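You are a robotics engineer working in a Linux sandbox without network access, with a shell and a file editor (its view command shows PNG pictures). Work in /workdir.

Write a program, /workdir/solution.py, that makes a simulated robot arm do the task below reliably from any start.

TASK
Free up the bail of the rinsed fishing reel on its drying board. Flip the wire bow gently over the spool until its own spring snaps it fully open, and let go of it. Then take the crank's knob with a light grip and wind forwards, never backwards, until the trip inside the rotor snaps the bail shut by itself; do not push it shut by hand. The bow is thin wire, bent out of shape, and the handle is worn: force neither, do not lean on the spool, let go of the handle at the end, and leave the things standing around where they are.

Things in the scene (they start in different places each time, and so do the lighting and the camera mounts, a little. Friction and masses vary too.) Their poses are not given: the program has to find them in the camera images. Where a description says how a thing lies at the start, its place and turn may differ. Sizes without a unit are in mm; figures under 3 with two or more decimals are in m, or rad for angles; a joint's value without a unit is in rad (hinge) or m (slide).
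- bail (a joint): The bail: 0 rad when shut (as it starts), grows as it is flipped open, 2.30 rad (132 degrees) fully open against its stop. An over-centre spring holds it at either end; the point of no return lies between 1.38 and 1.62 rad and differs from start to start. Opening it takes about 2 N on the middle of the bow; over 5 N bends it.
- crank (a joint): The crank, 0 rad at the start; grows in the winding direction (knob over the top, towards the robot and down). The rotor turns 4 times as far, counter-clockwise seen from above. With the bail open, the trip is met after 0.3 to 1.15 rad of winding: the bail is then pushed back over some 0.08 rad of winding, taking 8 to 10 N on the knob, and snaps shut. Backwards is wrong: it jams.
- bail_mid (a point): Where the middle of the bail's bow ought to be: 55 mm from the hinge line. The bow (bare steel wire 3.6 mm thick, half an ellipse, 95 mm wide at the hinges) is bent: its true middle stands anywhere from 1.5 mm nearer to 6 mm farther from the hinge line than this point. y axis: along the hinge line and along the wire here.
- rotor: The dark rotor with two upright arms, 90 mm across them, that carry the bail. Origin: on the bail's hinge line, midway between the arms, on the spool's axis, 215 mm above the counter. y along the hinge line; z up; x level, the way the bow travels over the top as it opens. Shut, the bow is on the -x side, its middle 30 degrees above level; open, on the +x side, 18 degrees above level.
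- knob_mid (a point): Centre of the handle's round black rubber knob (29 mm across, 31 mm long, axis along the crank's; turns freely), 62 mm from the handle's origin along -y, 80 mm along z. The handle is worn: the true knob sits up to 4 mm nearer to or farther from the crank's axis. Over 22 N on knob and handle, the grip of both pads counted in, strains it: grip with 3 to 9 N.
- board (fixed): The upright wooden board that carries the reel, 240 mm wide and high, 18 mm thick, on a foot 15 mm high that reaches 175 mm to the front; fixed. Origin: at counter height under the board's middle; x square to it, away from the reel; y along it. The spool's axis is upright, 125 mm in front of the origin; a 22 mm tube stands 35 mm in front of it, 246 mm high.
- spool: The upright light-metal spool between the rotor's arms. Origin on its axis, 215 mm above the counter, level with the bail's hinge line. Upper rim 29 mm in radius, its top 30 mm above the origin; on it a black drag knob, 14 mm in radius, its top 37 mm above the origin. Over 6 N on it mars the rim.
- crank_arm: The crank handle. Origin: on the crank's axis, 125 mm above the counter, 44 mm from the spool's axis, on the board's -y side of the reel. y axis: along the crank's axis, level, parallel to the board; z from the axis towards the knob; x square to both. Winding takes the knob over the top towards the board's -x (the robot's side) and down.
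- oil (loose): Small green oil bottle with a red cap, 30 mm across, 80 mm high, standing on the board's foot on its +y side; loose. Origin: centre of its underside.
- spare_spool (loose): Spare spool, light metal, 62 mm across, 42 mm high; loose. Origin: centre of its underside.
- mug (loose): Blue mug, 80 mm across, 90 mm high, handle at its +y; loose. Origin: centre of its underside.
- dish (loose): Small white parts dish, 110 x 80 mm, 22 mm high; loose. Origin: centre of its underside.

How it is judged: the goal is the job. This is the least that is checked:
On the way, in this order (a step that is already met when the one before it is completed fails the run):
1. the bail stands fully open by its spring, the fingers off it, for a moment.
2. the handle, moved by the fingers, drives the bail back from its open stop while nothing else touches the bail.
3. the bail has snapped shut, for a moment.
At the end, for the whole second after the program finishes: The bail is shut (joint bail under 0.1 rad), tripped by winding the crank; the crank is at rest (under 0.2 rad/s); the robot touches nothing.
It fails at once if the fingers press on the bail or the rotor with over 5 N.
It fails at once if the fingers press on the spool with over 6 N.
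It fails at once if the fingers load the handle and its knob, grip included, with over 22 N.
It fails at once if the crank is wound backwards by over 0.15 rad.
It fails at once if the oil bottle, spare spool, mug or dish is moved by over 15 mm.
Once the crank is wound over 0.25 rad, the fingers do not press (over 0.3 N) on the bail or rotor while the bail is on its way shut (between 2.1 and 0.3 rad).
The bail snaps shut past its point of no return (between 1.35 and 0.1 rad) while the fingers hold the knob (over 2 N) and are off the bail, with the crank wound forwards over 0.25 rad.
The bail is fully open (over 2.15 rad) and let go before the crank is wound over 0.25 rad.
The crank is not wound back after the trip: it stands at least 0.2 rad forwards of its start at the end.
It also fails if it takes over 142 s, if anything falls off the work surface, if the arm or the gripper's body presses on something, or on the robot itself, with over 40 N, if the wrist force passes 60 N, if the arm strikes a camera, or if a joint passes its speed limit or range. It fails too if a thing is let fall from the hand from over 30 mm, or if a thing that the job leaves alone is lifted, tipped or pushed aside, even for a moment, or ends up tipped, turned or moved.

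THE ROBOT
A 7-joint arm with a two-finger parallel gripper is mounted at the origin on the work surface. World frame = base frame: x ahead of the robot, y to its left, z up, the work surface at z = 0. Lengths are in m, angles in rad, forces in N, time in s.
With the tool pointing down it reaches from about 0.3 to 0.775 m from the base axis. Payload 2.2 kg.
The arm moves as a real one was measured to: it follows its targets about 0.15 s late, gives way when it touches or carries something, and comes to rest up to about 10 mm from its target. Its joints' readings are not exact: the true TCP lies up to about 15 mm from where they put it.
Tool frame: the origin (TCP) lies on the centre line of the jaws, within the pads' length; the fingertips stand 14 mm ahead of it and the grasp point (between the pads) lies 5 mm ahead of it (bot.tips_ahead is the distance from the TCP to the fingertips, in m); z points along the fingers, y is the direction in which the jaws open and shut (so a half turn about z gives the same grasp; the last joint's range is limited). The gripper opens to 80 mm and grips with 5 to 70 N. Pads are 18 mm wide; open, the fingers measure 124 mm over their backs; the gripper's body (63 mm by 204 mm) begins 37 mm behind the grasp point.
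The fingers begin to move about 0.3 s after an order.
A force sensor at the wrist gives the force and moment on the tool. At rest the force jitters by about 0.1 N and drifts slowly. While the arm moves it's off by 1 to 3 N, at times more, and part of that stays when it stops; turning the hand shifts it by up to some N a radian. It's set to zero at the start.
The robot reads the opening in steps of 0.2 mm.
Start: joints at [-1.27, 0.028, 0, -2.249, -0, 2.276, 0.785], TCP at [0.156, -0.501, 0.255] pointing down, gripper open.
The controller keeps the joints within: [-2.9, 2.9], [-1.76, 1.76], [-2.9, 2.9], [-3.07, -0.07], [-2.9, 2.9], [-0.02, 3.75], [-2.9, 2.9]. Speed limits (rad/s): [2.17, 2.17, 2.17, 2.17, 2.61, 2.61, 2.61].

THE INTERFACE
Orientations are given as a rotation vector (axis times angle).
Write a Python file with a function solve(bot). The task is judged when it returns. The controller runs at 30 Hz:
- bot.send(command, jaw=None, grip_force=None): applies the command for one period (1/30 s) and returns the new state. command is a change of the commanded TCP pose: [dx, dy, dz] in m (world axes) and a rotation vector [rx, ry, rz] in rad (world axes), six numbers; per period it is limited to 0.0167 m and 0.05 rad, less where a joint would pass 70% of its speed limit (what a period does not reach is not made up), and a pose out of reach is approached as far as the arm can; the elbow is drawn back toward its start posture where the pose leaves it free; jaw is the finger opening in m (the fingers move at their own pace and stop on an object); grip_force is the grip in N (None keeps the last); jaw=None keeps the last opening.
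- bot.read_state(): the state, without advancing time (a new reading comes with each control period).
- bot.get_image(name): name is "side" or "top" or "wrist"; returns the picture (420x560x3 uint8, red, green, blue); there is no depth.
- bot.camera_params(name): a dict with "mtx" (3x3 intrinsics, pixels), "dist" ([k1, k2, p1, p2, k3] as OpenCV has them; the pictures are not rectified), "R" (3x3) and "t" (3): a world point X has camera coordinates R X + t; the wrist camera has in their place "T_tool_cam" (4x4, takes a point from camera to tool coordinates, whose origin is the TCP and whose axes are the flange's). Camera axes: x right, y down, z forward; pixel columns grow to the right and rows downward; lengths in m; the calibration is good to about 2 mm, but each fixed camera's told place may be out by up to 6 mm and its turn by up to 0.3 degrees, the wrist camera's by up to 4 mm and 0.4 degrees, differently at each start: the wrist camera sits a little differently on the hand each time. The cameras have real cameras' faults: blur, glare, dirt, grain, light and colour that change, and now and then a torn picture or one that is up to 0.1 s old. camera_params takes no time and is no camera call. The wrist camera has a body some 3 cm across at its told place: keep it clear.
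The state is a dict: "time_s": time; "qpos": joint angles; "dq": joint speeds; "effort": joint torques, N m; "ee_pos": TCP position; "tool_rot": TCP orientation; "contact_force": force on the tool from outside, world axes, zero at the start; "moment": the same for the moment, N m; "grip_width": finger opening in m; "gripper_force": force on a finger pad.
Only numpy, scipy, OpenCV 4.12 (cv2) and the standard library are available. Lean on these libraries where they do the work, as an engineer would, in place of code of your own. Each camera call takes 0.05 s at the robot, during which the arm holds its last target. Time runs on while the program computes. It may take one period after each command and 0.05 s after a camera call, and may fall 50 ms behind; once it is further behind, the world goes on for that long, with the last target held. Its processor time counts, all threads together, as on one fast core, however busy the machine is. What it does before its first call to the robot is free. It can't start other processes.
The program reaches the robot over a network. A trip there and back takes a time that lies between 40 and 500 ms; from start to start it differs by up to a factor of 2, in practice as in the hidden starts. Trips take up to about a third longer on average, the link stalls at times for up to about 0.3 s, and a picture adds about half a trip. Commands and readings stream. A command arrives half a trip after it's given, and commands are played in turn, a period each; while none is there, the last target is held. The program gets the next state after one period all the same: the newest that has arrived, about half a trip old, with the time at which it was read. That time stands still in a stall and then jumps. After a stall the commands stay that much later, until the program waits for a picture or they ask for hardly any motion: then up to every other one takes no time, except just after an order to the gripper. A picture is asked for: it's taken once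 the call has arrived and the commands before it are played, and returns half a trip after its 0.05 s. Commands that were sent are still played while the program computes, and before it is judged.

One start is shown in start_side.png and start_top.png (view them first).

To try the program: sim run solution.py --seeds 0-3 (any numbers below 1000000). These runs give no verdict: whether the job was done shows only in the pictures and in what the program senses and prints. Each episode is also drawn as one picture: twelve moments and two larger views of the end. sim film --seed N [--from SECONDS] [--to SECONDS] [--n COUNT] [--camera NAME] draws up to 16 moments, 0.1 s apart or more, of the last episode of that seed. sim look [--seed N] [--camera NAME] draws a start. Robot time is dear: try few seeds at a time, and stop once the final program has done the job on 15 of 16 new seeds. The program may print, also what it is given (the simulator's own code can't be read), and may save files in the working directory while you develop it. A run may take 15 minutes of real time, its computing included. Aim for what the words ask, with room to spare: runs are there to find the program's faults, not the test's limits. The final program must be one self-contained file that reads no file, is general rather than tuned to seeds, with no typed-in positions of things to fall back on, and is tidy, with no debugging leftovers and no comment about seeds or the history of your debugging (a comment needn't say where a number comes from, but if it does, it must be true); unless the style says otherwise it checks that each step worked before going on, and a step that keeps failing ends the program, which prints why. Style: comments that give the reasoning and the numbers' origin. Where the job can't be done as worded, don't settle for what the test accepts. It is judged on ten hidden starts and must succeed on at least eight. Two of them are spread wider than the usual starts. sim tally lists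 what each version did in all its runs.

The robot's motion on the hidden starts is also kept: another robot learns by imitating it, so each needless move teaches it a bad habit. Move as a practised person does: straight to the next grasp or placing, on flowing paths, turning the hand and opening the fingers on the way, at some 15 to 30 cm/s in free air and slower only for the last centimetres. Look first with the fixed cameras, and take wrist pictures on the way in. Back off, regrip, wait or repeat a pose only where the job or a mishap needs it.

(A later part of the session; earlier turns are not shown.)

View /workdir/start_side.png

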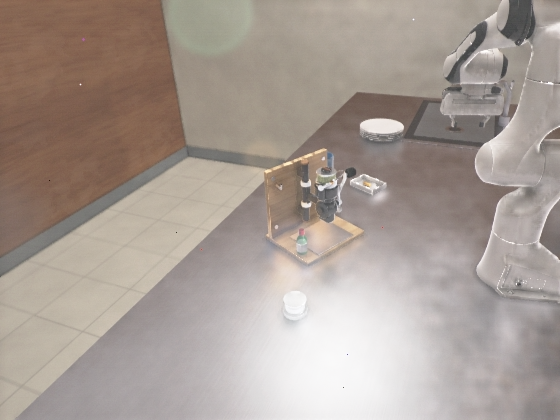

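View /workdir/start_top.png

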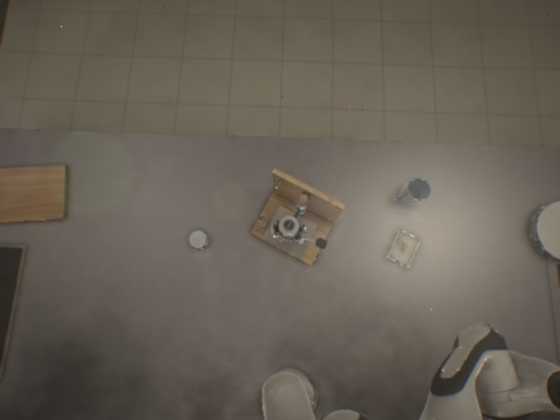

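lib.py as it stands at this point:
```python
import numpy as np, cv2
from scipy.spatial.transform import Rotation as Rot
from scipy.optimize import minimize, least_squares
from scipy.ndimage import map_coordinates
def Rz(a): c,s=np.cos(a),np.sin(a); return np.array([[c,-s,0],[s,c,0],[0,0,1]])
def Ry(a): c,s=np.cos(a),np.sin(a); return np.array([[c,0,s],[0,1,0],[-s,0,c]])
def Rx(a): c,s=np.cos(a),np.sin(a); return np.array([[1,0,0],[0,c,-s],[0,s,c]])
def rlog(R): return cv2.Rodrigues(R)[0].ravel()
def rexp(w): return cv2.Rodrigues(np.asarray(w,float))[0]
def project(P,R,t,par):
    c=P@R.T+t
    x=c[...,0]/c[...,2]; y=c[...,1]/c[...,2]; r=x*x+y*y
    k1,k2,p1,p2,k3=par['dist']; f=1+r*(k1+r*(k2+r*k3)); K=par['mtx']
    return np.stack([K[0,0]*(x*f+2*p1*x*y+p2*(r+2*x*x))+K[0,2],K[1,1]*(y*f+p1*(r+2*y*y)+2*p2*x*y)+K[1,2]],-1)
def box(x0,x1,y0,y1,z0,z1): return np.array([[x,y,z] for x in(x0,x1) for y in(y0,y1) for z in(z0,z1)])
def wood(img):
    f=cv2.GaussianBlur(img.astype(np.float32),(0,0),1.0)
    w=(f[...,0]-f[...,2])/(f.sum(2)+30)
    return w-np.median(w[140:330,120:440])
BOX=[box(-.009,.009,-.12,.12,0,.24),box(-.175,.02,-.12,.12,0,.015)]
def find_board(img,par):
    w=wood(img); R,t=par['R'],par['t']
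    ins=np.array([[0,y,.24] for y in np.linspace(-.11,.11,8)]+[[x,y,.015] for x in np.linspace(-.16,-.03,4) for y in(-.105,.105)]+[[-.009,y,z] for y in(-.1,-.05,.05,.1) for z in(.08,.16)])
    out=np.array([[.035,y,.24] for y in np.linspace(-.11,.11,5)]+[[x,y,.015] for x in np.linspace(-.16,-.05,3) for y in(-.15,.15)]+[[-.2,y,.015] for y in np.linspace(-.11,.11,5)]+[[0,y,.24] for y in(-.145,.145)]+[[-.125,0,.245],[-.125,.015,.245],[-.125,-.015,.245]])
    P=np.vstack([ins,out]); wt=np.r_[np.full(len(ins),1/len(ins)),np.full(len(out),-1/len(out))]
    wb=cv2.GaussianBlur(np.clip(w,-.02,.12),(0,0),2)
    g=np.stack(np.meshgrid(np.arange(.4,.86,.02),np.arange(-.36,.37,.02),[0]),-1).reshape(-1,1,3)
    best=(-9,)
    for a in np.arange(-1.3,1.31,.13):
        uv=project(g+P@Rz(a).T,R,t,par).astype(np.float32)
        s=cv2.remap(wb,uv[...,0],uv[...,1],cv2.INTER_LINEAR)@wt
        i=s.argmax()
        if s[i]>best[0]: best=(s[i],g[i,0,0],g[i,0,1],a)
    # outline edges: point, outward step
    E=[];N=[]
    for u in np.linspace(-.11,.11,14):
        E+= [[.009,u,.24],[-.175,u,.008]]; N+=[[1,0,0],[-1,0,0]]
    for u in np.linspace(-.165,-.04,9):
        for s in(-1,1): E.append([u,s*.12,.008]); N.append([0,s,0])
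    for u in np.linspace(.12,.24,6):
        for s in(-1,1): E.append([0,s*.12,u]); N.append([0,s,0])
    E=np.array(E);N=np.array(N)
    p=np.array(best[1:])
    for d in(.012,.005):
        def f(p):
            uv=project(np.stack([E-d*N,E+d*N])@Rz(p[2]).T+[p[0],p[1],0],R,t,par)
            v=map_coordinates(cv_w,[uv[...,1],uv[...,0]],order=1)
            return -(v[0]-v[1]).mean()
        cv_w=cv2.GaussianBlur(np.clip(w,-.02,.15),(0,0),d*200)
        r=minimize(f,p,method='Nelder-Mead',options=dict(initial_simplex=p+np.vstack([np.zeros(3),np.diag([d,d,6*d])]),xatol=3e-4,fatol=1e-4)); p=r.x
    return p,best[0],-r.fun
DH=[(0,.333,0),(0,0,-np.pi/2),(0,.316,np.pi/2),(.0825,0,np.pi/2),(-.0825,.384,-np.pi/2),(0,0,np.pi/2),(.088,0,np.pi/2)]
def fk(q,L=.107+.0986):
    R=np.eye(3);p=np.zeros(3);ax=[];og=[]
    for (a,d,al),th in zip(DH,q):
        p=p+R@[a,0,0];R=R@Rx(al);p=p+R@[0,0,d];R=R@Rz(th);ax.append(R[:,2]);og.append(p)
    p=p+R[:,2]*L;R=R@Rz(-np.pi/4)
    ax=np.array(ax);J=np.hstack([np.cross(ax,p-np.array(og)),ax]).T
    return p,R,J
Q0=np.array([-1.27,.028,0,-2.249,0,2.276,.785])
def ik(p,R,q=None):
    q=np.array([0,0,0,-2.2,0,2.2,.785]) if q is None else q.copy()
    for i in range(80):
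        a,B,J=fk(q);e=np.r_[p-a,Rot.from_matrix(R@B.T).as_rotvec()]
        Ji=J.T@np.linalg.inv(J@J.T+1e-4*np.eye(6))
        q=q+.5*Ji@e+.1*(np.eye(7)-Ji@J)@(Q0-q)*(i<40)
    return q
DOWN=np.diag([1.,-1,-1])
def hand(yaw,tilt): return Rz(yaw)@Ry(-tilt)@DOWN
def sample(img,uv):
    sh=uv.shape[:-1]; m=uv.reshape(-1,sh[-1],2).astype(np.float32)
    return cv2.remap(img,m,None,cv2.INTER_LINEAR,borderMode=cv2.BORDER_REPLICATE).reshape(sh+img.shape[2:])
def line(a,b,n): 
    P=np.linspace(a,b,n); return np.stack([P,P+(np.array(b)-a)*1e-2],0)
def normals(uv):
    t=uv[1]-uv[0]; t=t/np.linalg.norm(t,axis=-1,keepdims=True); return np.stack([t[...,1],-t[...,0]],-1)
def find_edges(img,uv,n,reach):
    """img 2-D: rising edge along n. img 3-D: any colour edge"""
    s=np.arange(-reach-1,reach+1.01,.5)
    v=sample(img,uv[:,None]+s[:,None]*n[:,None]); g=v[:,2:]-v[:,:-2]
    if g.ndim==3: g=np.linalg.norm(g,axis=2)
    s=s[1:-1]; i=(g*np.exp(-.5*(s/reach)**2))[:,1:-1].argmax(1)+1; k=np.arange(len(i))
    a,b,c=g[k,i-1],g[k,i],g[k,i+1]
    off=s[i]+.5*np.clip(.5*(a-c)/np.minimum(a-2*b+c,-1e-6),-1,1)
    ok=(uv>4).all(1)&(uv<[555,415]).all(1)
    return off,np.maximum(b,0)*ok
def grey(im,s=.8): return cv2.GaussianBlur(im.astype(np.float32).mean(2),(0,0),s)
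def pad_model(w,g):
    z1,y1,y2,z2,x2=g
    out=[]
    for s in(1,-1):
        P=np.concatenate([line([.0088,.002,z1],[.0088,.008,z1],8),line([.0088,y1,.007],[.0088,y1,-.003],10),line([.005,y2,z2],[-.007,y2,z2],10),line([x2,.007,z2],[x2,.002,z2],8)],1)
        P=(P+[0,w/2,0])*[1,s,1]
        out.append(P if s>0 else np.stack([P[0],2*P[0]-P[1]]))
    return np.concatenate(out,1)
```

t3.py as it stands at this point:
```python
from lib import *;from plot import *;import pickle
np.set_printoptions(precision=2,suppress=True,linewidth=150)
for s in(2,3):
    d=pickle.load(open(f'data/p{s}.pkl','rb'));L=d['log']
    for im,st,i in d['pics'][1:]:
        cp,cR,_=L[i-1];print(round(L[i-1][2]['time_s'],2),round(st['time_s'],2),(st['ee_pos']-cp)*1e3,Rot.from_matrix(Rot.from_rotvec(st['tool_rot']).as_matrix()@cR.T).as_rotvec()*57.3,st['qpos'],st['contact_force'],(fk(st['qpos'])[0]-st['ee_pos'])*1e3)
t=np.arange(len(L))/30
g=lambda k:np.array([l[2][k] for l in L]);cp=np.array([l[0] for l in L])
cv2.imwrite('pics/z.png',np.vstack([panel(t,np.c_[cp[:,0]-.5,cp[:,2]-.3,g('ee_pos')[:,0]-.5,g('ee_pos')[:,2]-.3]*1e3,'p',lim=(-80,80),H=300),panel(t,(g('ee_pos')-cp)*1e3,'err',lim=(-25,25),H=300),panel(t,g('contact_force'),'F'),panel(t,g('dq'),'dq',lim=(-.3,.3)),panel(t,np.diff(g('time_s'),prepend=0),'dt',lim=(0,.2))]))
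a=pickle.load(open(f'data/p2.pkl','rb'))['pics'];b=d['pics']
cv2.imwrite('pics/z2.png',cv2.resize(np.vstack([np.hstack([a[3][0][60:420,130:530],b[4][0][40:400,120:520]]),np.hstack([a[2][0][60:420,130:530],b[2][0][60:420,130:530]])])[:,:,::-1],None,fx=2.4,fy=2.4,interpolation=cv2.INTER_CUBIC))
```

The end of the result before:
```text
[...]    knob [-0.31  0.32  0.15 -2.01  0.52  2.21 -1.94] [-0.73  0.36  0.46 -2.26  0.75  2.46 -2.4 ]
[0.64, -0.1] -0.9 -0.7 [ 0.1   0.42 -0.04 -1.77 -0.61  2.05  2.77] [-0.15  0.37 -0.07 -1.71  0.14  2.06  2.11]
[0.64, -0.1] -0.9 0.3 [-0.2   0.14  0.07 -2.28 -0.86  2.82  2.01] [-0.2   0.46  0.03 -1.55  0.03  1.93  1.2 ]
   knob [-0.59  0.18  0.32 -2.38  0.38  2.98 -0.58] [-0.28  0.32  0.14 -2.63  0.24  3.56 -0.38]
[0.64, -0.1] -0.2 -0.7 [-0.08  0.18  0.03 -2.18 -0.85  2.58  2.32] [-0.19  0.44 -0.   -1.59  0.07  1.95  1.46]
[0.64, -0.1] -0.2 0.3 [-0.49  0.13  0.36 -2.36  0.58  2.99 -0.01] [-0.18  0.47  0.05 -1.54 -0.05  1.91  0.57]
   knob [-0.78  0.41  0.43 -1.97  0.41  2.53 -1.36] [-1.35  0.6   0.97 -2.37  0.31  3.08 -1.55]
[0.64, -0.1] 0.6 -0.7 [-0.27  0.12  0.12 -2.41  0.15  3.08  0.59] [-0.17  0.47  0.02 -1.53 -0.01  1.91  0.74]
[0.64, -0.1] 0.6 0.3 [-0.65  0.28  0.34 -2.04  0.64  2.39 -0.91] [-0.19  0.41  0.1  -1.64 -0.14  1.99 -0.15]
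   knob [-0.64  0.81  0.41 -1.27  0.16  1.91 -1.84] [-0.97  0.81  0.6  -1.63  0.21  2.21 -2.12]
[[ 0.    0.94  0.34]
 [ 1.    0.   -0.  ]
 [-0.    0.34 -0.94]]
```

```bash
cd /workdir; cat > solution.py <<'E'
"""Flip a fishing reel's bail open, then wind the crank until the trip snaps it shut.

1. The top camera finds the board; one wrist picture from above the reel then fixes
   spool, bow and knob, and the camera's own place on the hand.
2. The shut fingertips slip under the bow and carry it over the spool with their side.
   The wire is never gripped: the lightest grip, 5 N, is already its limit.
3. A wrist picture on the way to the knob checks that the bail stands open.
4. The knob is gripped and wound forwards until the trip is felt to give way.
5. The hand lets go and lifts; a last wrist picture checks that the bail is shut.

Units are m, rad, N and s. The "reel frame" has its origin where the spool's axis meets
the hinge line, and the board's axes (x towards the board, z up).
"""
from collections import namedtuple

import cv2
import numpy as np
from scipy.interpolate import PchipInterpolator
from scipy.ndimage import convolve1d
from scipy.optimize import least_squares, minimize
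from scipy.spatial.transform import Rotation, Slerp

RATE = 30

# The reel, from the task's description.
REEL_ON_BOARD = np.array([-0.125, 0.0, 0.215])
CRANK_CENTRE = np.array([0.0, -0.106, -0.090])  # knob's circle: 44 + 62 out, 215 - 125 down
BOW_SHUT = np.radians(30)                       # elevation of the bow above the rotor's -x
BOW_OPEN = BOW_SHUT + 2.30
BOW_RADII = np.arange(0.0535, 0.0611, 0.0005)
WIRE_RADIUS = 0.0018
LATEST_SNAP = 1.15 + 0.08

# The arm: a Franka, with that arm's published link table (a, d, alpha).
LINKS = [(0, 0.333, 0), (0, 0, -np.pi / 2), (0, 0.316, np.pi / 2), (0.0825, 0, np.pi / 2),
         (-0.0825, 0.384, -np.pi / 2), (0, 0, np.pi / 2), (0.088, 0, np.pi / 2)]
TCP_AHEAD = 0.2056                              # of the last joint; matches the reported TCP
Q_LOW = np.array([-2.9, -1.76, -2.9, -3.07, -2.9, -0.02, -2.9])
Q_HIGH = np.array([2.9, 1.76, 2.9, -0.07, 2.9, 3.75, 2.9])
Q_SPEED = np.array([2.17] * 4 + [2.61] * 3)
# Fitted to logged free motion: the controller's pull on the elbow (per period), its
# joint and tool stiffness, and the torque at which each joint slides up and down.
ELBOW_PULL = np.array([0, 0, 0.025, 0.36, 0.05, 0, 0])
JOINT_STIFFNESS = np.diag([51.0, 45, 82, 48, 39, 25, 13])
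TOOL_STIFFNESS = np.diag([411.0] * 3 + [6.4] * 3)
SLIDE_UP = np.array([1.15, 0.35, 1.1, 1.32, 1.1, 1.22, 0.39])
SLIDE_DOWN = np.array([-0.8, -2.3, -0.6, 0.1, -0.8, -0.58, -0.35])
# True joint angles less their readings, fitted to wrist pictures from many poses.
# Only a first guess: each picture refines it.
JOINT_OFFSETS = np.array([0.0, 0.0065, 0.0096, -0.001, 0.019, -0.004, -0.0055])

# The hand, in the tool frame.
TIP_EDGE = np.array([0.0085, 0.0, 0.0136])      # fingertips' edge on the camera's side
TIPS_HALF_WIDTH = 0.0145                        # across both shut fingertips, from pictures
GRASP_POINT = np.array([0.0, 0.0, 0.005])

FAST, NEAR, SLOW = 0.25, 0.09, 0.03             # free air, last centimetres, in contact
TURN_SPEED = 1.1
GRIP = 7.0          # two pads carry the trip's 10 N, and 14 N leaves room under the 22 N
JAW_FOR_KNOB = 0.055
TRIES = 3


class Failure(Exception):
    """A step could not be done; the message says why."""


# ---------------------------------------------------------------- geometry

def rot(vector):
    return cv2.Rodrigues(np.asarray(vector, float))[0]


def rotvec(matrix):
    return Rotation.from_matrix(matrix).as_rotvec()


def rot_x(angle):
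    return rot([angle, 0, 0])


def rot_y(angle):
    return rot([0, angle, 0])


def rot_z(angle):
    return rot([0, 0, angle])


def hand(yaw, lean):
    """Fingers down with the camera towards `yaw`, the wrist leant back by `lean`."""
    return rot_z(yaw) @ rot_y(-lean) @ rot_x(np.pi)


LINK_FRAMES = [(rot_x(alpha), np.array([a, 0, 0]) + rot_x(alpha)[:, 2] * d)
               for a, d, alpha in LINKS]


def kinematics(q):
    """TCP position, orientation and Jacobian."""
    p, R, axes, origins = np.zeros(3), np.eye(3), [], []
    for (twist, step), angle in zip(LINK_FRAMES, q):
        p = p + R @ step
        R = R @ twist @ rot_z(angle)
        axes.append(R[:, 2])
        origins.append(p)
    p = p + TCP_AHEAD * R[:, 2]
    return p, R @ rot_z(-np.pi / 4), np.hstack([np.cross(axes, p - origins), axes]).T


# ---------------------------------------------------------------- pictures

def project(points, camera):
    """Pixels of points in camera coordinates (any array shape, unlike cv2's own)."""
    x, y = points[..., 0] / points[..., 2], points[..., 1] / points[..., 2]
    k1, k2, p1, p2, k3 = camera["dist"]
    r2 = x * x + y * y
    radial = 1 + r2 * (k1 + r2 * (k2 + r2 * k3))
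    u = x * radial + 2 * p1 * x * y + p2 * (r2 + 2 * x * x)
    v = y * radial + 2 * p2 * x * y + p1 * (r2 + 2 * y * y)
    return np.stack([u, v], -1) * np.diag(camera["mtx"])[:2] + camera["mtx"][:2, 2]


def sample(image, pixels):
    grid = pixels.reshape(-1, pixels.shape[-2], 2).astype(np.float32)
    values = cv2.remap(image, grid, None, cv2.INTER_LINEAR, borderMode=cv2.BORDER_REPLICATE)
    return values.reshape(pixels.shape[:-1] + image.shape[2:])


def blur(image, sigma):
    return cv2.GaussianBlur(image.astype(np.float32), (0, 0), sigma)


def woodiness(image):
    """Red over blue, less the picture's own cast: about 0.1 on wood and 0 on the counter."""
    colour = blur(image, 1.0)
    warmth = (colour[..., 0] - colour[..., 2]) / (colour.sum(2) + 30)
    return warmth - np.median(warmth[140:330])


def grid(*axes):
    return np.stack(np.meshgrid(*axes), -1).reshape(-1, len(axes))


# An outline is an array (2, n, 3): n points on an edge, and the same a small step along it.
# It runs so that its normals in the picture point away from the thing.

def outline(*lines):
    """Outline of straight pieces, each (start, end, number of points), in mm."""
    return np.concatenate([[np.linspace(a, b, n), np.linspace(a, b, n) + 0.01 * np.subtract(b, a)]
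                           for a, b, n in lines], 1) / 1000


def ring(centre, radius, count):
    angle = -np.linspace(0, 2 * np.pi, count, endpoint=False) - np.array([[0], [0.01]])
    return centre + radius * np.stack([np.cos(angle), np.sin(angle), 0 * angle], -1)


def normals(pixels):
    along = pixels[1] - pixels[0]
    along /= np.linalg.norm(along, axis=-1, keepdims=True)
    return np.stack([along[..., 1], -along[..., 0]], -1)


def in_picture(pixels):
    return ((pixels > 4) & (pixels < [555, 415])).all(-1)


def find_edges(image, pixels, normal, reach):
    """The best edge within `reach` pixels along each normal, and a weight from 0 to 1.

    In a one-channel image the edge must rise along the normal; in colour any edge counts.
    """
    steps = np.arange(-reach - 1, reach + 1.01, 0.5)
    profile = sample(image, pixels[:, None] + steps[:, None] * normal[:, None])
    slope, steps = profile[:, 2:] - profile[:, :-2], steps[1:-1]
    if slope.ndim == 3:
        slope = np.linalg.norm(slope, axis=2)
    best = (slope * np.exp(-0.5 * (steps / reach) ** 2))[:, 1:-1].argmax(1) + 1
    before, peak, after = (slope[np.arange(len(best)), best + i] for i in (-1, 0, 1))
    vertex = np.clip(0.5 * (before - after) / np.minimum(before - 2 * peak + after, -1e-6), -1, 1)
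    peak = np.maximum(peak, 0) * in_picture(pixels)
    return pixels + (steps[best] + 0.5 * vertex)[:, None] * normal, peak / (peak + 3)


# ---------------------------------------------------------------- the board, from above

def find_board(image, camera):
    """The reel's x and y and the board's yaw from the top picture, or None."""
    wood = np.clip(woodiness(image), -0.02, 0.13)

    def wood_at(layer, points, yaw, place):
        world = (points @ rot_z(yaw).T) + place
        return sample(layer, project(world @ camera["R"].T + camera["t"], camera))

    # Whole workspace first: wood on the upright and on the foot's sides (a grey mat covers
    # its middle), none just around them or on the spool. Points are in the board's frame.
    on = np.vstack([grid([0], np.linspace(-0.11, 0.11, 8), [0.24]),
                    grid(np.linspace(-0.16, -0.03, 4), [-0.105, 0.105], [0.015]),
                    grid([-0.009], [-0.1, -0.05, 0.05, 0.1], [0.08, 0.16])])
    off = np.vstack([grid([0.035], np.linspace(-0.11, 0.11, 5), [0.24]),
                     grid(np.linspace(-0.16, -0.05, 3), [-0.15, 0.15], [0.015]),
                     grid([-0.2], np.linspace(-0.11, 0.11, 5), [0.015]),
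                     grid([0], [-0.145, 0.145], [0.24]),
                     grid([-0.125], [-0.015, 0, 0.015], [0.245])])
    places = grid(np.arange(0.4, 0.88, 0.02), np.arange(-0.42, 0.43, 0.02), [0])[:, None]
    yaws = np.arange(-1.43, 1.44, 0.13)
    soft = blur(wood, 2)
    scores = np.array([wood_at(soft, on, yaw, places).mean(1)
                       - wood_at(soft, off, yaw, places).mean(1) for yaw in yaws])
    if scores.max() < 0.04:                     # the board scores 0.07 to 0.11
        return None
    i, j = np.unravel_index(scores.argmax(), scores.shape)
    pose = np.r_[places[j, 0, :2], yaws[i]]

    # Then the pose that puts the sharpest step from wood to counter along its outline.
    across = np.linspace(-0.11, 0.11, 14)
    edges = [(grid([0.009], across, [0.24]), [1, 0, 0]), (grid([-0.175], across, [0.008]), [-1, 0, 0])]
    for side in (-1, 1):
        edges.append((grid(np.linspace(-0.165, -0.04, 9), [0.12 * side], [0.008]), [0, side, 0]))
        edges.append((grid([0], [0.12 * side], np.linspace(0.12, 0.24, 6)), [0, side, 0]))
    for step in (0.012, 0.005):
        pairs = np.concatenate([[p - step * np.array(n), p + step * np.array(n)] for p, n in edges], 1)
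        soft = blur(wood, 200 * step)
        simplex = pose + np.vstack([np.zeros(3), np.diag([step, step, 6 * step])])
        pose = minimize(lambda p: np.diff(wood_at(soft, pairs, p[2], [p[0], p[1], 0]), axis=0).mean(),
                        pose, method="Nelder-Mead",
                        options=dict(initial_simplex=simplex, xatol=3e-4, fatol=1e-4)).x
    return np.r_[pose[:2] + (rot_z(pose[2]) @ REEL_ON_BOARD)[:2], pose[2]]


# ---------------------------------------------------------------- the reel, from the wrist

# What the edges look like was measured in wrist pictures from many poses (mm, reel frame).
# They lie a little inside the described sizes, because the parts' edges are rounded.
RIM_RADIUS, RIM_MIDDLE, RIM_HALF_HEIGHT = 0.0285, 0.0262, 0.0016
BAR = outline(([9, -1.45, 36.5], [-9, -1.45, 36.5], 8), ([-9, 1.45, 36.5], [9, 1.45, 36.5], 8),
              ([11.25, 0.5, 36.5], [11.25, -0.5, 36.5], 3), ([-11.25, -0.5, 36.5], [-11.25, 0.5, 36.5], 3))
BOARD = outline(([110, -120.3, -202.7], [-45, -120.3, -202.7], 16),
                ([-45, 120.3, -202.7], [110, 120.3, -202.7], 16),
                ([117.8, -119, 15], [117.8, -119, -190], 16), ([117.8, 119, -190], [117.8, 119, 15], 16),
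                ([-50.8, -115, -202.7], [-50.8, 115, -202.7], 16))
KNOB = np.array([[r * np.cos(a), y, r * np.sin(a)] for a in np.arange(32) * np.pi / 16
                 for y, r in ((14.4, 9.9), (9.4, 14.05), (-10.9, 14.05), (-14.4, 11))]) / 1000
# One black pad, in the tool frame with y from its gripping face.
PAD = outline(([8.5, 2, 9.4], [8.5, 8, 9.4], 8), ([8.5, 9.2, 7], [8.5, 9.2, -3], 10),
              ([4.7, 7.8, -5.3], [-7.3, 7.8, -5.3], 10), ([-8.5, 7, -5.3], [-8.5, 2, -5.3], 8))
# The bow's corners: place along the hinge line, and share of the middle's radius. The
# line roller takes the place of the wire beyond +30 mm.
BOW_Y = np.array([-45.2, -38.4, -27.9, -14.7, 0, 14.7, 27.9]) / 1000
BOW_SHARE = np.array([0.36, 0.635, 0.84, 0.962, 1, 0.962, 0.84])

# The estimate's entries. CRANK is the knob's angle from the top, forwards, and its radius.
OFFSETS, MOUNT, MOUNT_TURN, PLACE, YAW, CRANK = (
    slice(0, 7), slice(7, 10), slice(10, 13), slice(13, 15), 15, slice(16, 18))
# Spreads at first: mount and knob from their stated ranges, the place as the top camera's.
FIRST_SPREAD = np.r_[[0.006] * 7, [0.0023] * 3, [0.004] * 3, 0.015, 0.015, 0.04, 0.5, 0.0025]
# Added before each picture, so that the newest counts most and the crank may have turned.
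ADDED_SPREAD = np.r_[[0.001] * 7, [0] * 6, 0.0005, 0.0005, 0.002, 0.5, 0]

Picture = namedtuple("Picture", "colour grey wood q jaw")


def knob_centre(angle, radius):
    return CRANK_CENTRE + radius * np.stack([-np.sin(angle), 0 * angle, np.cos(angle)], -1)


class Scene:
    """One estimate of reel, crank, camera mount and joint offsets, refined by each picture."""

    def __init__(self, board, camera):
        self.camera = camera
        self.x = np.r_[JOINT_OFFSETS, np.zeros(6), board, 0.0, 0.080]
        self.cov = np.diag(FIRST_SPREAD ** 2)
        self.first = True

    def frame(self, x=None):
        """Origin and axes of the reel frame in the world."""
        x = self.x if x is None else x
        return np.r_[x[PLACE], REEL_ON_BOARD[2]], rot_z(x[YAW])

    def mount(self, x):
        told = self.camera["T_tool_cam"]
        return told[:3, 3] + x[MOUNT], rot(x[MOUNT_TURN]) @ told[:3, :3]

    def tool(self, q, x=None):
        """The true tool pose in the reel frame at joint readings q."""
        x = self.x if x is None else x
        p, R, _ = kinematics(q + x[OFFSETS])
        origin, axes = self.frame(x)
        return axes.T @ (p - origin), axes.T @ R

    def eye(self, q, x):
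        """The wrist camera's pose in the reel frame."""
        (p, R), (place, turn) = self.tool(q, x), self.mount(x)
        return p + R @ place, R @ turn

    def pixels(self, points, eye):
        return project((points - eye[0]) @ eye[1], self.camera)

    def update(self, picture):
        """Fit the picture's edges. False, and nothing changed, if they do not match."""
        x = self.x.copy()
        pads = self._pads(picture.jaw) if self.first else np.zeros((2, 0, 3))
        if self.first:
            x[MOUNT] = self._search_pads(picture, pads, x)
            x[PLACE] += self._search_spool(picture, x)
        x[CRANK.start] = self._search_knob(picture, x)
        root = np.linalg.cholesky(self.cov + np.diag(ADDED_SPREAD ** 2))
        z = np.linalg.solve(root, x - self.x)   # in units of the spread, so the prior is |z|
        for reach in (12, 6, 3, 2):
            residuals, parts = self._match(picture, pads, self.x + root @ z, reach)
            # Edges that are hidden or wrongly matched lose their weight as in a Cauchy loss.
            for _ in range(2):
                weight = 1 / np.hypot(1, residuals(self.x + root @ z) / (reach / 4))
                fit = least_squares(lambda v: np.r_[2 * weight * residuals(self.x + root @ v), v],
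                                    z, max_nfev=2, method="trf")
                z = fit.x
        shares = {name: np.mean(good) if len(good) else 1.0
                  for name, good in parts(self.x + root @ z).items()}
        self.shares = shares
        if shares["rim"] < 0.4 or shares["pads"] < 0.5 or (self.first and shares["knob"] < 0.4):
            return False
        self.x = self.x + root @ z
        self.cov = root @ np.linalg.inv(fit.jac.T @ fit.jac) @ root.T
        self.first = False
        return True

    @staticmethod
    def _pads(jaw):
        left = PAD + [0, jaw / 2, 0]
        return np.concatenate([left, (left * [1, -1, 1])[::-1]], 1)

    def _search_pads(self, picture, pads, x):
        """The mount's shift that shows both pads darker than what lies around them."""
        shifts = grid(*[np.arange(-0.005, 0.0051, 0.001)] * 3)
        step = 1.5 * normals(self.pixels(pads, self.mount(x)))
        pixels = self.pixels(pads[0] - shifts[:, None], self.mount(x))
        contrast = sample(picture.grey, pixels + step) - sample(picture.grey, pixels - step)
        return shifts[np.tanh(contrast / 20).mean(1).argmax()]

    def _search_spool(self, picture, x):
        """The reel's shift that shows the dark drag knob on the light spool top."""
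        span = np.arange(-0.036, 0.0361, 0.0015)
        shifts, eye = grid(span, span, [0]), self.eye(picture.q, x)
        inner, middle, outer = (
            sample(picture.grey, self.pixels(ring([0, 0, z], r, 20)[0] + shifts[:, None], eye))
            for r, z in ((0.011, 0.036), (0.019, 0.029), (0.025, 0.029)))
        best = np.tanh((np.minimum(middle, outer) - inner) / 30).mean(1).argmax()
        return (rot_z(x[YAW]) @ shifts[best])[:2]

    def _knob_outline(self, centre, eye):
        """The knob's silhouette as an outline about its centre."""
        pixels = self.pixels(KNOB + centre, eye)
        hull = cv2.convexHull(pixels.astype(np.float32), returnPoints=False).ravel()
        hull = np.r_[hull, hull[0]]
        run = np.r_[0, np.linalg.norm(np.diff(pixels[hull], axis=0), axis=1).cumsum()]
        at = (np.arange(40) + np.array([[0], [0.05]])) / 40 * run[-1]
        return np.stack([np.interp(at, run, column) for column in KNOB[hull].T], -1)

    def _search_knob(self, picture, x):
        """The crank angle that shows the knob darker than what lies around it."""
        eye, (guess, radius) = self.eye(picture.q, x), x[CRANK]
        angles = guess + np.arange(-0.9, 0.91, 0.03)
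        edge = self._knob_outline(knob_centre(guess, radius), eye)[0]
        inside, outside = (
            sample(picture.grey, self.pixels(knob_centre(angles, radius)[:, None] + scale * edge, eye))
            for scale in (0.7, 1.3))
        return angles[np.tanh((outside - inside) / 25).mean(1).argmax()]

    def _match(self, picture, pads, x, reach):
        """Pair the model's outlines with the picture's edges at estimate x."""
        eye = self.eye(picture.q, x)
        # The rim shows its upper edge on its far side and its lower one on its near side.
        rim = ring([0, 0, RIM_MIDDLE], RIM_RADIUS, 72)
        sight = (eye[0] - rim) / np.linalg.norm(eye[0] - rim, axis=-1, keepdims=True)
        rim[..., 2] -= RIM_HALF_HEIGHT * np.tanh(5 * (sight * rim)[..., :2].sum(-1) / RIM_RADIUS)
        knob = self._knob_outline(knob_centre(*x[CRANK]), eye)

        def shown(x):
            eye = self.eye(picture.q, x)
            points = np.concatenate([rim, BAR, BOARD, knob + knob_centre(*x[CRANK])], 1)
            return np.concatenate([self.pixels(points, eye), self.pixels(pads, self.mount(x))], 1)

        # The parts near the spool are well placed from the start, so they search less far.
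        close = min(reach, 6)
        layers = dict(rim=(rim, picture.colour, close), bar=(BAR, picture.colour, min(reach, 3)),
                      board=(BOARD, -300 * picture.wood, reach), knob=(knob, picture.grey, reach),
                      pads=(pads, picture.grey, min(reach, 3)))
        pixels = shown(x)
        normal = normals(pixels)
        found, weight = pixels[0].copy(), np.zeros(len(normal))
        spans, start = {}, 0
        for name, (points, layer, limit) in layers.items():
            span = spans[name] = slice(start, start + points.shape[1])
            start = span.stop
            if points.size:
                found[span], weight[span] = find_edges(layer, pixels[0, span], normal[span], limit)

        def misses(x):
            return ((shown(x)[0] - found) * normal).sum(1)

        def parts(x):
            good = (np.abs(misses(x)) < 1) & (weight > 0.4)
            return {name: good[span] for name, span in spans.items()}

        return (lambda x: weight * misses(x)), parts

    def bow_score(self, picture, rotor, elevation, radius):
        """How much of the wire shows there, 0 to 1: it takes an edge on either side."""
        at = np.linspace(0.15, len(BOW_Y) - 1.15, 48) + np.array([[0], [0.01]])
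        y, share = (np.interp(at, np.arange(len(BOW_Y)), v) for v in (BOW_Y, BOW_SHARE))
        wire = np.stack([-radius * share, y, 0 * y], -1) @ (rot_z(rotor) @ rot_y(elevation)).T
        eye = self.eye(picture.q, self.x)
        pixels = self.pixels(wire, eye)
        half = 0.0015 * self.camera["mtx"][0, 0] / np.linalg.norm(wire[0] - eye[0], axis=1)
        across = half[:, None] * [-1, -1, 1, 1] + [-1, 1, -1, 1]
        values = sample(picture.colour, pixels[0][:, None] + across[..., None] * normals(pixels)[:, None])
        edges = np.linalg.norm(values[:, 1::2] - values[:, ::2], axis=2)
        return np.mean(np.tanh(np.sqrt(edges.prod(1)) / 25) * in_picture(pixels[0]))

    def hinge_score(self, picture, rotor):
        """How dark the rotor's two hinge caps (17 mm across, 38 to 46 mm out) show there."""
        eye = self.eye(picture.q, self.x)
        along = [-0.044, -0.042, -0.040, 0.040, 0.042, 0.044]
        front, on_front, on_back, back = (
            sample(picture.grey, self.pixels(grid([x], along, [z]) @ rot_z(rotor).T, eye))
            for x, z in ((-0.0115, 0), (-0.005, 0.005), (0.005, 0.005), (0.0115, 0)))
        return np.tanh(np.r_[front - on_front, back - on_back] / 30).mean()

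    def find_bow(self, picture, elevation, rotors, radii):
        """The best (score, rotor yaw, bow radius) with the bail at this elevation."""
        hinges = np.array([self.hinge_score(picture, rotor) for rotor in rotors])
        likely = np.argsort(-hinges)[:5]
        _, score, rotor, radius = max(
            (score + hinges[i], score, rotors[i], radius) for i in likely for radius in radii
            for score in [self.bow_score(picture, rotors[i], elevation, radius)])
        return score, rotor, radius


# ---------------------------------------------------------------- motion

Waypoint = namedtuple("Waypoint", "p R speed")  # tool pose in the reel frame, speed to it
BLEND = np.hanning(17)[1:-1] / np.hanning(17).sum()     # rounds corners over half a second


class Arm:
    """Streams smooth paths, planned in joint space so that joint friction can be met."""

    def __init__(self, bot):
        self.bot = bot
        self.state = bot.read_state()
        self.home = np.array(self.state["qpos"])
        self.q = self.home.copy()               # readings the arm should come to
        self.target = np.array(self.state["ee_pos"]), rot(self.state["tool_rot"])
        self.sliding = -(SLIDE_UP + SLIDE_DOWN) / (SLIDE_UP - SLIDE_DOWN)   # no torque yet
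        self.sliding = np.clip(self.sliding, -1, 1)
        self.scene = None

    def pose(self):
        return self.scene.tool(self.q)

    def solve(self, q, p, R, periods=1):
        """One step towards a pose in the reel frame, moving the elbow as the controller does."""
        origin, axes = self.scene.frame()
        at, turned, J = kinematics(q + self.scene.x[OFFSETS])
        error = np.r_[origin + axes @ p - at, rotvec(axes @ R @ turned.T)]
        inverse = J.T @ np.linalg.inv(J @ J.T + 1e-5 * np.eye(6))
        pull = periods * ELBOW_PULL * (self.home - q)
        return q + inverse @ (error - J @ pull) + pull

    def poses(self, waypoints, slowdown=1.0):
        """A pose per period along straight legs, blended; and the period each leg ends in."""
        points = np.array([self.pose()[0]] + [w.p for w in waypoints])
        turns = Rotation.from_matrix([self.pose()[1]] + [w.R for w in waypoints])
        legs = np.maximum(np.linalg.norm(np.diff(points, axis=0), axis=1) / [w.speed for w in waypoints],
                          (turns[1:] * turns[:-1].inv()).magnitude() / TURN_SPEED)
        ends = np.r_[0, np.cumsum(np.maximum(legs, 1e-3))] * RATE * slowdown
        lead = len(BLEND) // 2
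        ticks = np.clip(np.arange(1 - lead, ends[-1] + lead + 1), 0, ends[-1])
        positions = np.stack([np.interp(ticks, ends, column) for column in points.T], 1)
        matrices = Slerp(ends, turns)(ticks).as_matrix()
        positions, matrices = (convolve1d(v, BLEND, axis=0, mode="nearest") for v in (positions, matrices))
        return positions, Rotation.from_matrix(matrices).as_matrix(), ends[1:] + lead

    def preview(self, waypoints):
        """Joint readings along the path, roughly (every third period)."""
        positions, matrices, _ = self.poses(waypoints)
        path = [self.q]
        for p, R in zip(positions[::3], matrices[::3]):
            path.append(self.solve(path[-1], p, R, 3))
        return np.array(path)

    def plan(self, waypoints):
        # The controller drops what exceeds 70% of a joint's speed, so stay under 55%.
        slowdown = 1.0
        for _ in range(TRIES):
            positions, matrices, ends = self.poses(waypoints, slowdown)
            path = [self.q]
            for p, R in zip(positions, matrices):
                path.append(self.solve(path[-1], p, R))
            haste = np.max(np.abs(np.diff(path, axis=0)) * RATE / Q_SPEED) / 0.55
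            if haste <= 1:
                break
            slowdown *= 1.05 * haste
        return np.array(path[1:]), ends

    def move(self, waypoints, jaw=None, jaw_after=None, watch=None):
        """Follow the waypoints. `jaw` is ordered at once, or after waypoint `jaw_after`.

        Stops early, and returns True, when `watch(state, leg)` does.
        """
        path, ends = self.plan(waypoints)
        order_at = 0 if jaw_after is None else int(ends[jaw_after])
        for i, q in enumerate(path):
            # Friction leaves each joint up to 0.04 rad behind its target, so the target
            # leads by that much. The lead changes sides over 0.2 s as a joint reverses.
            coming = path[min(i + 3, len(path) - 1)] - path[min(i + 2, len(path) - 1)]
            self.sliding = np.clip(self.sliding + np.clip(coming / 0.002, -0.33, 0.33), -1, 1)
            self.q = q
            self.send(jaw if i == order_at else None)
            if watch and watch(self.state, np.searchsorted(ends, i)):
                return True
        return False

    def send(self, jaw=None):
        J = kinematics(self.q)[2]
        torque = (SLIDE_UP + SLIDE_DOWN) / 2 + 0.9 * self.sliding * (SLIDE_UP - SLIDE_DOWN) / 2
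        p, R, _ = kinematics(self.q + np.linalg.solve(JOINT_STIFFNESS + J.T @ TOOL_STIFFNESS @ J, torque))
        step, turn = p - self.target[0], rotvec(R @ self.target[1].T)
        # Keep inside the limits per period here, where what is left over is made up next time.
        step *= 0.016 / max(np.linalg.norm(step), 0.016)
        turn *= 0.048 / max(np.linalg.norm(turn), 0.048)
        self.target = self.target[0] + step, rot(turn) @ self.target[1]
        self.state = self.bot.send(np.r_[step, turn], jaw=jaw, grip_force=None if jaw is None else GRIP)

    def hold(self, seconds):
        for _ in range(round(seconds * RATE)):
            self.send()

    def picture(self):
        self.hold(0.25)                         # the arm is 0.15 s late, a picture up to 0.1 s
        image = self.bot.get_image("wrist")
        self.state = self.bot.read_state()
        colour = blur(image, 0.8)
        return Picture(colour, colour.mean(2), woodiness(image),
                       np.array(self.state["qpos"]), self.state["grip_width"])

    def force(self, state):
        """The wrist force in the reel frame."""
        return self.scene.frame()[1].T @ state["contact_force"]


def joint_room(path):
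    """The least distance of any joint from its limits along a path."""
    return min((path - Q_LOW).min(), (Q_HIGH - path).min())


def first_with_room(arm, choices):
    """The first path that keeps 0.1 rad from all joint limits, else the roomiest."""
    rooms = []
    for waypoints in choices:
        rooms.append((joint_room(arm.preview(waypoints)), waypoints))
        if rooms[-1][0] > 0.1:
            break
    room, waypoints = max(rooms, key=lambda pair: pair[0])
    if room < 0.02:
        raise Failure("the reel stands where the arm's joints cannot follow it")
    return waypoints


# ---------------------------------------------------------------- the job

def look(arm):
    """A wrist picture that fits the scene; a torn one is taken again."""
    for _ in range(TRIES):
        picture = arm.picture()
        if arm.scene.update(picture):
            return picture
    raise Failure("the wrist pictures do not match the reel")


def viewpoint(rotor):
    """The camera 150 mm straight above the spool, the fingertips above the shut bow."""
    return Waypoint(rot_z(rotor) @ [-0.062, -0.010, 0.085], hand(rotor, 0.3), FAST)


def find_reel(bot, arm):
    """Go to the reel and measure it; returns the rotor's yaw and the bow's radius."""
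    for _ in range(TRIES):
        board = find_board(bot.get_image("top"), bot.camera_params("top"))
        if board is not None:
            break
    else:
        raise Failure("the top camera does not show the board")
    scene = arm.scene = Scene(board, bot.camera_params("wrist"))
    # The path arches, so that the fingers pass well over the knob. The rotor usually
    # stands turned a little clockwise, and the hand arrives turned likewise.
    (p, R), view = arm.pose(), viewpoint(-0.3)
    arch = [Waypoint(p + u * (view.p - p) + [0, 0, 0.04 * np.sin(np.pi * u)],
                     rot(u * rotvec(view.R @ R.T)) @ R, 0.28) for u in np.linspace(0.125, 1, 8)]
    arm.move(arch, jaw=JAW_FOR_KNOB)
    for _ in range(TRIES):
        score, rotor, radius = scene.find_bow(look(arm), BOW_SHUT, np.arange(-1.5, 1.51, 0.03), BOW_RADII)
        print("bow", score, rotor, radius, scene.x[CRANK], scene.shares)
        if score > 0.25:
            return rotor, radius
    raise Failure("the wrist pictures do not show the shut bow")


def flip_path(rotor, radius, lean, twist):
    """Under the bow, over the spool with it, and up to where the open bail can be seen.

    The rim's corner is 41.7 mm from the hinge line and the wire at least 53.5 mm; the
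    fingertips run about midway between them, pointing roughly at the hinge line. They
    start at `lean` from the vertical, as the wrist allows no more, and so start deeper:
    the wire then slides towards the tips, and friction helps to lift it. The push ends
    at 131 degrees, 8 past the farthest point of no return. `twist` turns the hand about
    its fingers at the start, to spare the last joint.
    """
    knots = np.radians([30, 55, 90, 131])
    spare = 0.4 * (radius - BOW_RADII[0])
    leans = PchipInterpolator(knots, [lean, 0.8 * lean, 0.0, -0.5])
    depths = PchipInterpolator(knots, np.array([0.010, 0.0065, 0.006, 0.0055]) + spare)
    twists = PchipInterpolator(knots, [twist, 0.7 * twist, 0, 0])

    def pushing(elevation, speed, back=0.0, out=0.0):
        """The side of the tips `back` behind the wire, and drawn `out` along the fingers."""
        R, turn = hand(rotor, float(leans(elevation))), float(twists(elevation))
        side = TIP_EDGE[0] * np.cos(turn) + TIPS_HALF_WIDTH * abs(np.sin(turn))
        wire = rot_z(rotor) @ rot_y(elevation) @ [-radius, 0, 0]
        offset = [side + WIRE_RADIUS + back, 0, TIP_EDGE[2] - depths(elevation) + out]
        return Waypoint(wire - R @ offset, R @ rot_z(-turn), speed)

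    path = [pushing(knots[0], 0.15, back=0.013, out=0.030), pushing(knots[0], 0.05, back=0.009, out=0.006),
            pushing(knots[0], SLOW, back=0.006)]
    path += [pushing(e, 0.02 if e < knots[1] else SLOW) for e in np.linspace(knots[0], knots[-1], 21)]
    path += [pushing(knots[-1], SLOW, back=-0.004, out=0.004), pushing(knots[-1], NEAR, back=-0.004, out=0.025)]
    return path + [Waypoint(rot_z(rotor) @ [0, -0.02, 0.105], hand(rotor, 0.05), 0.2)]


def bail_is_open(arm, rotor, radius, doubt):
    """Whether the wire shows open or shut, the rotor within `doubt` of the yaw expected."""
    rotors = rotor + np.arange(-doubt, doubt + 0.001, 0.03)
    radii = radius + np.arange(-0.002, 0.0021, 0.001)
    for _ in range(TRIES):
        picture = look(arm)
        shut, opened = (arm.scene.find_bow(picture, e, rotors, radii) for e in (BOW_SHUT, BOW_OPEN))
        print("shut", shut, "open", opened, arm.scene.x[CRANK], arm.scene.shares)
        if abs(opened[0] - shut[0]) > 0.08:
            return opened[0] > shut[0], max(shut, opened)[1]
    raise Failure("the wrist pictures do not show whether the bail is open")


def open_bail(arm, rotor, radius):
    """Flip the bow over; returns the rotor's yaw as it stands afterwards."""
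    for attempt in range(TRIES):
        if attempt:
            # The wire slipped off the tips: go back round, and assume a smaller bow.
            arm.move([viewpoint(rotor)], jaw=0.002)
        size = max(radius - 0.002 * attempt, BOW_RADII[0] - 0.001)
        path = first_with_room(arm, (flip_path(rotor, size, lean, twist) for lean, twist in (
            (0.55, 0), (0.45, 0), (0.5, 0.25), (0.35, 0), (0.45, 0.5), (0.35, 0.7))))
        arm.bot.send(np.zeros(6), jaw=0.002)
        arm.move(path, jaw=JAW_FOR_KNOB, jaw_after=-3)
        is_open, rotor = bail_is_open(arm, rotor, radius, 0.24)
        if is_open:
            return rotor
    raise Failure("the bail did not stay open")


def solve(bot):
    try:
        arm = Arm(bot)
        rotor, radius = find_reel(bot, arm)
        rotor = open_bail(arm, rotor, radius)
    except Failure as failure:
        print("Stopped:", failure)
E
cat > wrap.py <<'E'

import pickle as _pk, traceback as _tb
_solve=solve
class _Spy:
    def __init__(s,bot): s.b=bot;s.log=[];s.pics=[];s.arm=None;s.tips_ahead=bot.tips_ahead
    def read_state(s): return s.b.read_state()
    def camera_params(s,n): return s.b.camera_params(n)
    def get_image(s,n):
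        im=s.b.get_image(n);s.pics.append((n,im,s.b.read_state(),len(s.log),None if s.arm.scene is None else (s.arm.scene.x.copy(),s.arm.scene.cov.copy(),s.arm.scene.first)));return im
    def send(s,c,jaw=None,grip_force=None):
        st=s.b.send(c,jaw=jaw,grip_force=grip_force);s.log.append((np.array(c),jaw,st,s.arm.q.copy(),s.arm.scene.x.copy(),s.arm.target));return st
def solve(bot):
    spy=_Spy(bot);init=Arm.__init__
    def hook(self,b): spy.arm=self;init(self,b)
    Arm.__init__=hook
    try: globals().get('dev',_solve)(spy)
    except Exception: print(_tb.format_exc())
    finally: Arm.__init__=init
    tp=bot.camera_params('top');k=int(abs(tp['t'][0])*1e7)
    _pk.dump(dict(log=spy.log,pics=spy.pics,tp=tp,wp=bot.camera_params('wrist'),x=spy.arm.scene and spy.arm.scene.x),open(f'/workdir/data/r_{k}.pkl','wb'));print('file',k)
E
cat > run.sh <<'E'
#!/bin/bash
# run.sh seeds [extra dev file]
cd /workdir; cat solution.py $2 wrap.py > dev.py; sim run dev.py --seeds $1 > o.txt; grep -v '^    file' o.txt
python3 - <<'P'
import re,os
for s,k in re.findall(r'seed (\d+): .*?file (\d+)',open('o.txt').read(),re.S): os.rename(f'data/r_{k}.pkl',f'data/r{s}.pkl')
P
E
chmod +x run.sh
cat > t15.py <<'E'
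from solution import *;import pickle,time
np.set_printoptions(precision=2,suppress=True,linewidth=170)
def mk(im,st):
    c=blur(im,.8);return Picture(c,c.mean(2),woodiness(im),st['qpos'],st['grip_width'])
for s in(2,3):
    d=pickle.load(open(f'data/p{s}.pkl','rb'));t=time.time();b=find_board(d['top'],d['tp']);print(b,time.time()-t)
    for k in(2,3):
        sc=Scene(b,d['wp']);p=mk(*d['pics'][k][:2]);t=time.time();ok=sc.update(p);t1=time.time()
        print(ok,sc.shares,sc.x*1e3,sc.find_bow(p,BOW_SHUT,np.arange(-1.5,1.5,.03),BOW_RADII),t1-t,time.time()-t1,sc.tool(d['pics'][7][1]['qpos'])[0]*1e3)
    E=sc.eye(p.q,sc.x)
    for nm,P,e,c in(('bar',BAR,E,[0,0,.0365]),('board',BOARD,E,[.05,0,-.15]),('pad',PAD,sc.mount(sc.x),[0,.004,0]),('knob',sc._knob_outline(knob_centre(0.,.08),E)+knob_centre(0.,.08),E,knob_centre(0.,.08))):
        px=sc.pixels(P,e);print(nm,(((px[0]-sc.pixels(np.array(c),e))*normals(px)).sum(1)>0).mean())
E
OMP_NUM_THREADS=1 python3 t15.py
```

```text
[0.56 0.1  0.  ] 0.06503152847290039
True {'rim': np.float64(0.8611111111111112), 'bar': np.float64(0.9545454545454546), 'board': np.float64(0.6375), 'knob': np.float64(0.95), 'pads': np.float64(0.9861111111111112)} [ -0.4    7.59   9.57  -2.27  17.95  -6.86  -5.45   2.54  -0.23  -0.77   4.14  -1.46  -4.18 550.81  98.09  16.41  97.05  83.53] (np.float32(0.67276), np.float64(-0.20999999999999885), np.float64(0.056)) 0.11300492286682129 0.064300537109375 [-40.48   2.24  84.28]
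True {'rim': np.float64(0.9027777777777778), 'bar': np.float64(1.0), 'board': np.float64(0.85), 'knob': np.float64(0.975), 'pads': np.float64(1.0)} [ -0.36   7.37   9.72  -2.04  18.32  -5.93  -6.11   2.46  -0.2   -0.77   4.84  -0.55  -4.53 551.47  98.26  14.19  98.93  83.82] (np.float32(0.64297205), np.float64(-0.20999999999999885), np.float64(0.056)) 0.10561847686767578 0.0593869686126709 [-40.93   2.16  84.63]
bar 1.0
board 1.0
pad 1.0
knob 1.0
[ 0.54 -0.04 -0.32] 0.0626685619354248
True {'rim': np.float64(0.75), 'bar': np.float64(1.0), 'board': np.float64(0.6), 'knob': np.float64(0.9), 'pads': np.float64(0.9722222222222222)} [  -0.67    6.44    9.05   -1.02   18.57   -6.24   -5.48   -0.97   -0.63    1.29   -2.57   -2.04   -3.51  544.73  -32.35 -315.45 -200.55   81.93] (np.float32(0.5952237), np.float64(-0.7199999999999993), np.float64(0.061000000000000006)) 0.10123610496520996 0.06000518798828125 [-42.9   -4.59  85.5 ]
True {'rim': np.float64(0.8194444444444444), 'bar': np.float64(1.0), 'board': np.float64(0.675), 'knob': np.float64(0.975), 'pads': np.float64(1.0)} [  -0.54    8.29    9.54   -3.48   18.91   -3.28   -5.25   -1.18   -0.46    1.     -2.42    1.35   -2.08  544.64  -32.56 -320.09 -201.88   80.21] (np.float32(0.62095743), np.float64(-0.6599999999999993), np.float64(0.059500000000000004)) 0.11034250259399414 0.06599664688110352 [-43.38  -4.34  83.8 ]
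bar 1.0
board 1.0
pad 1.0
knob 1.0
```

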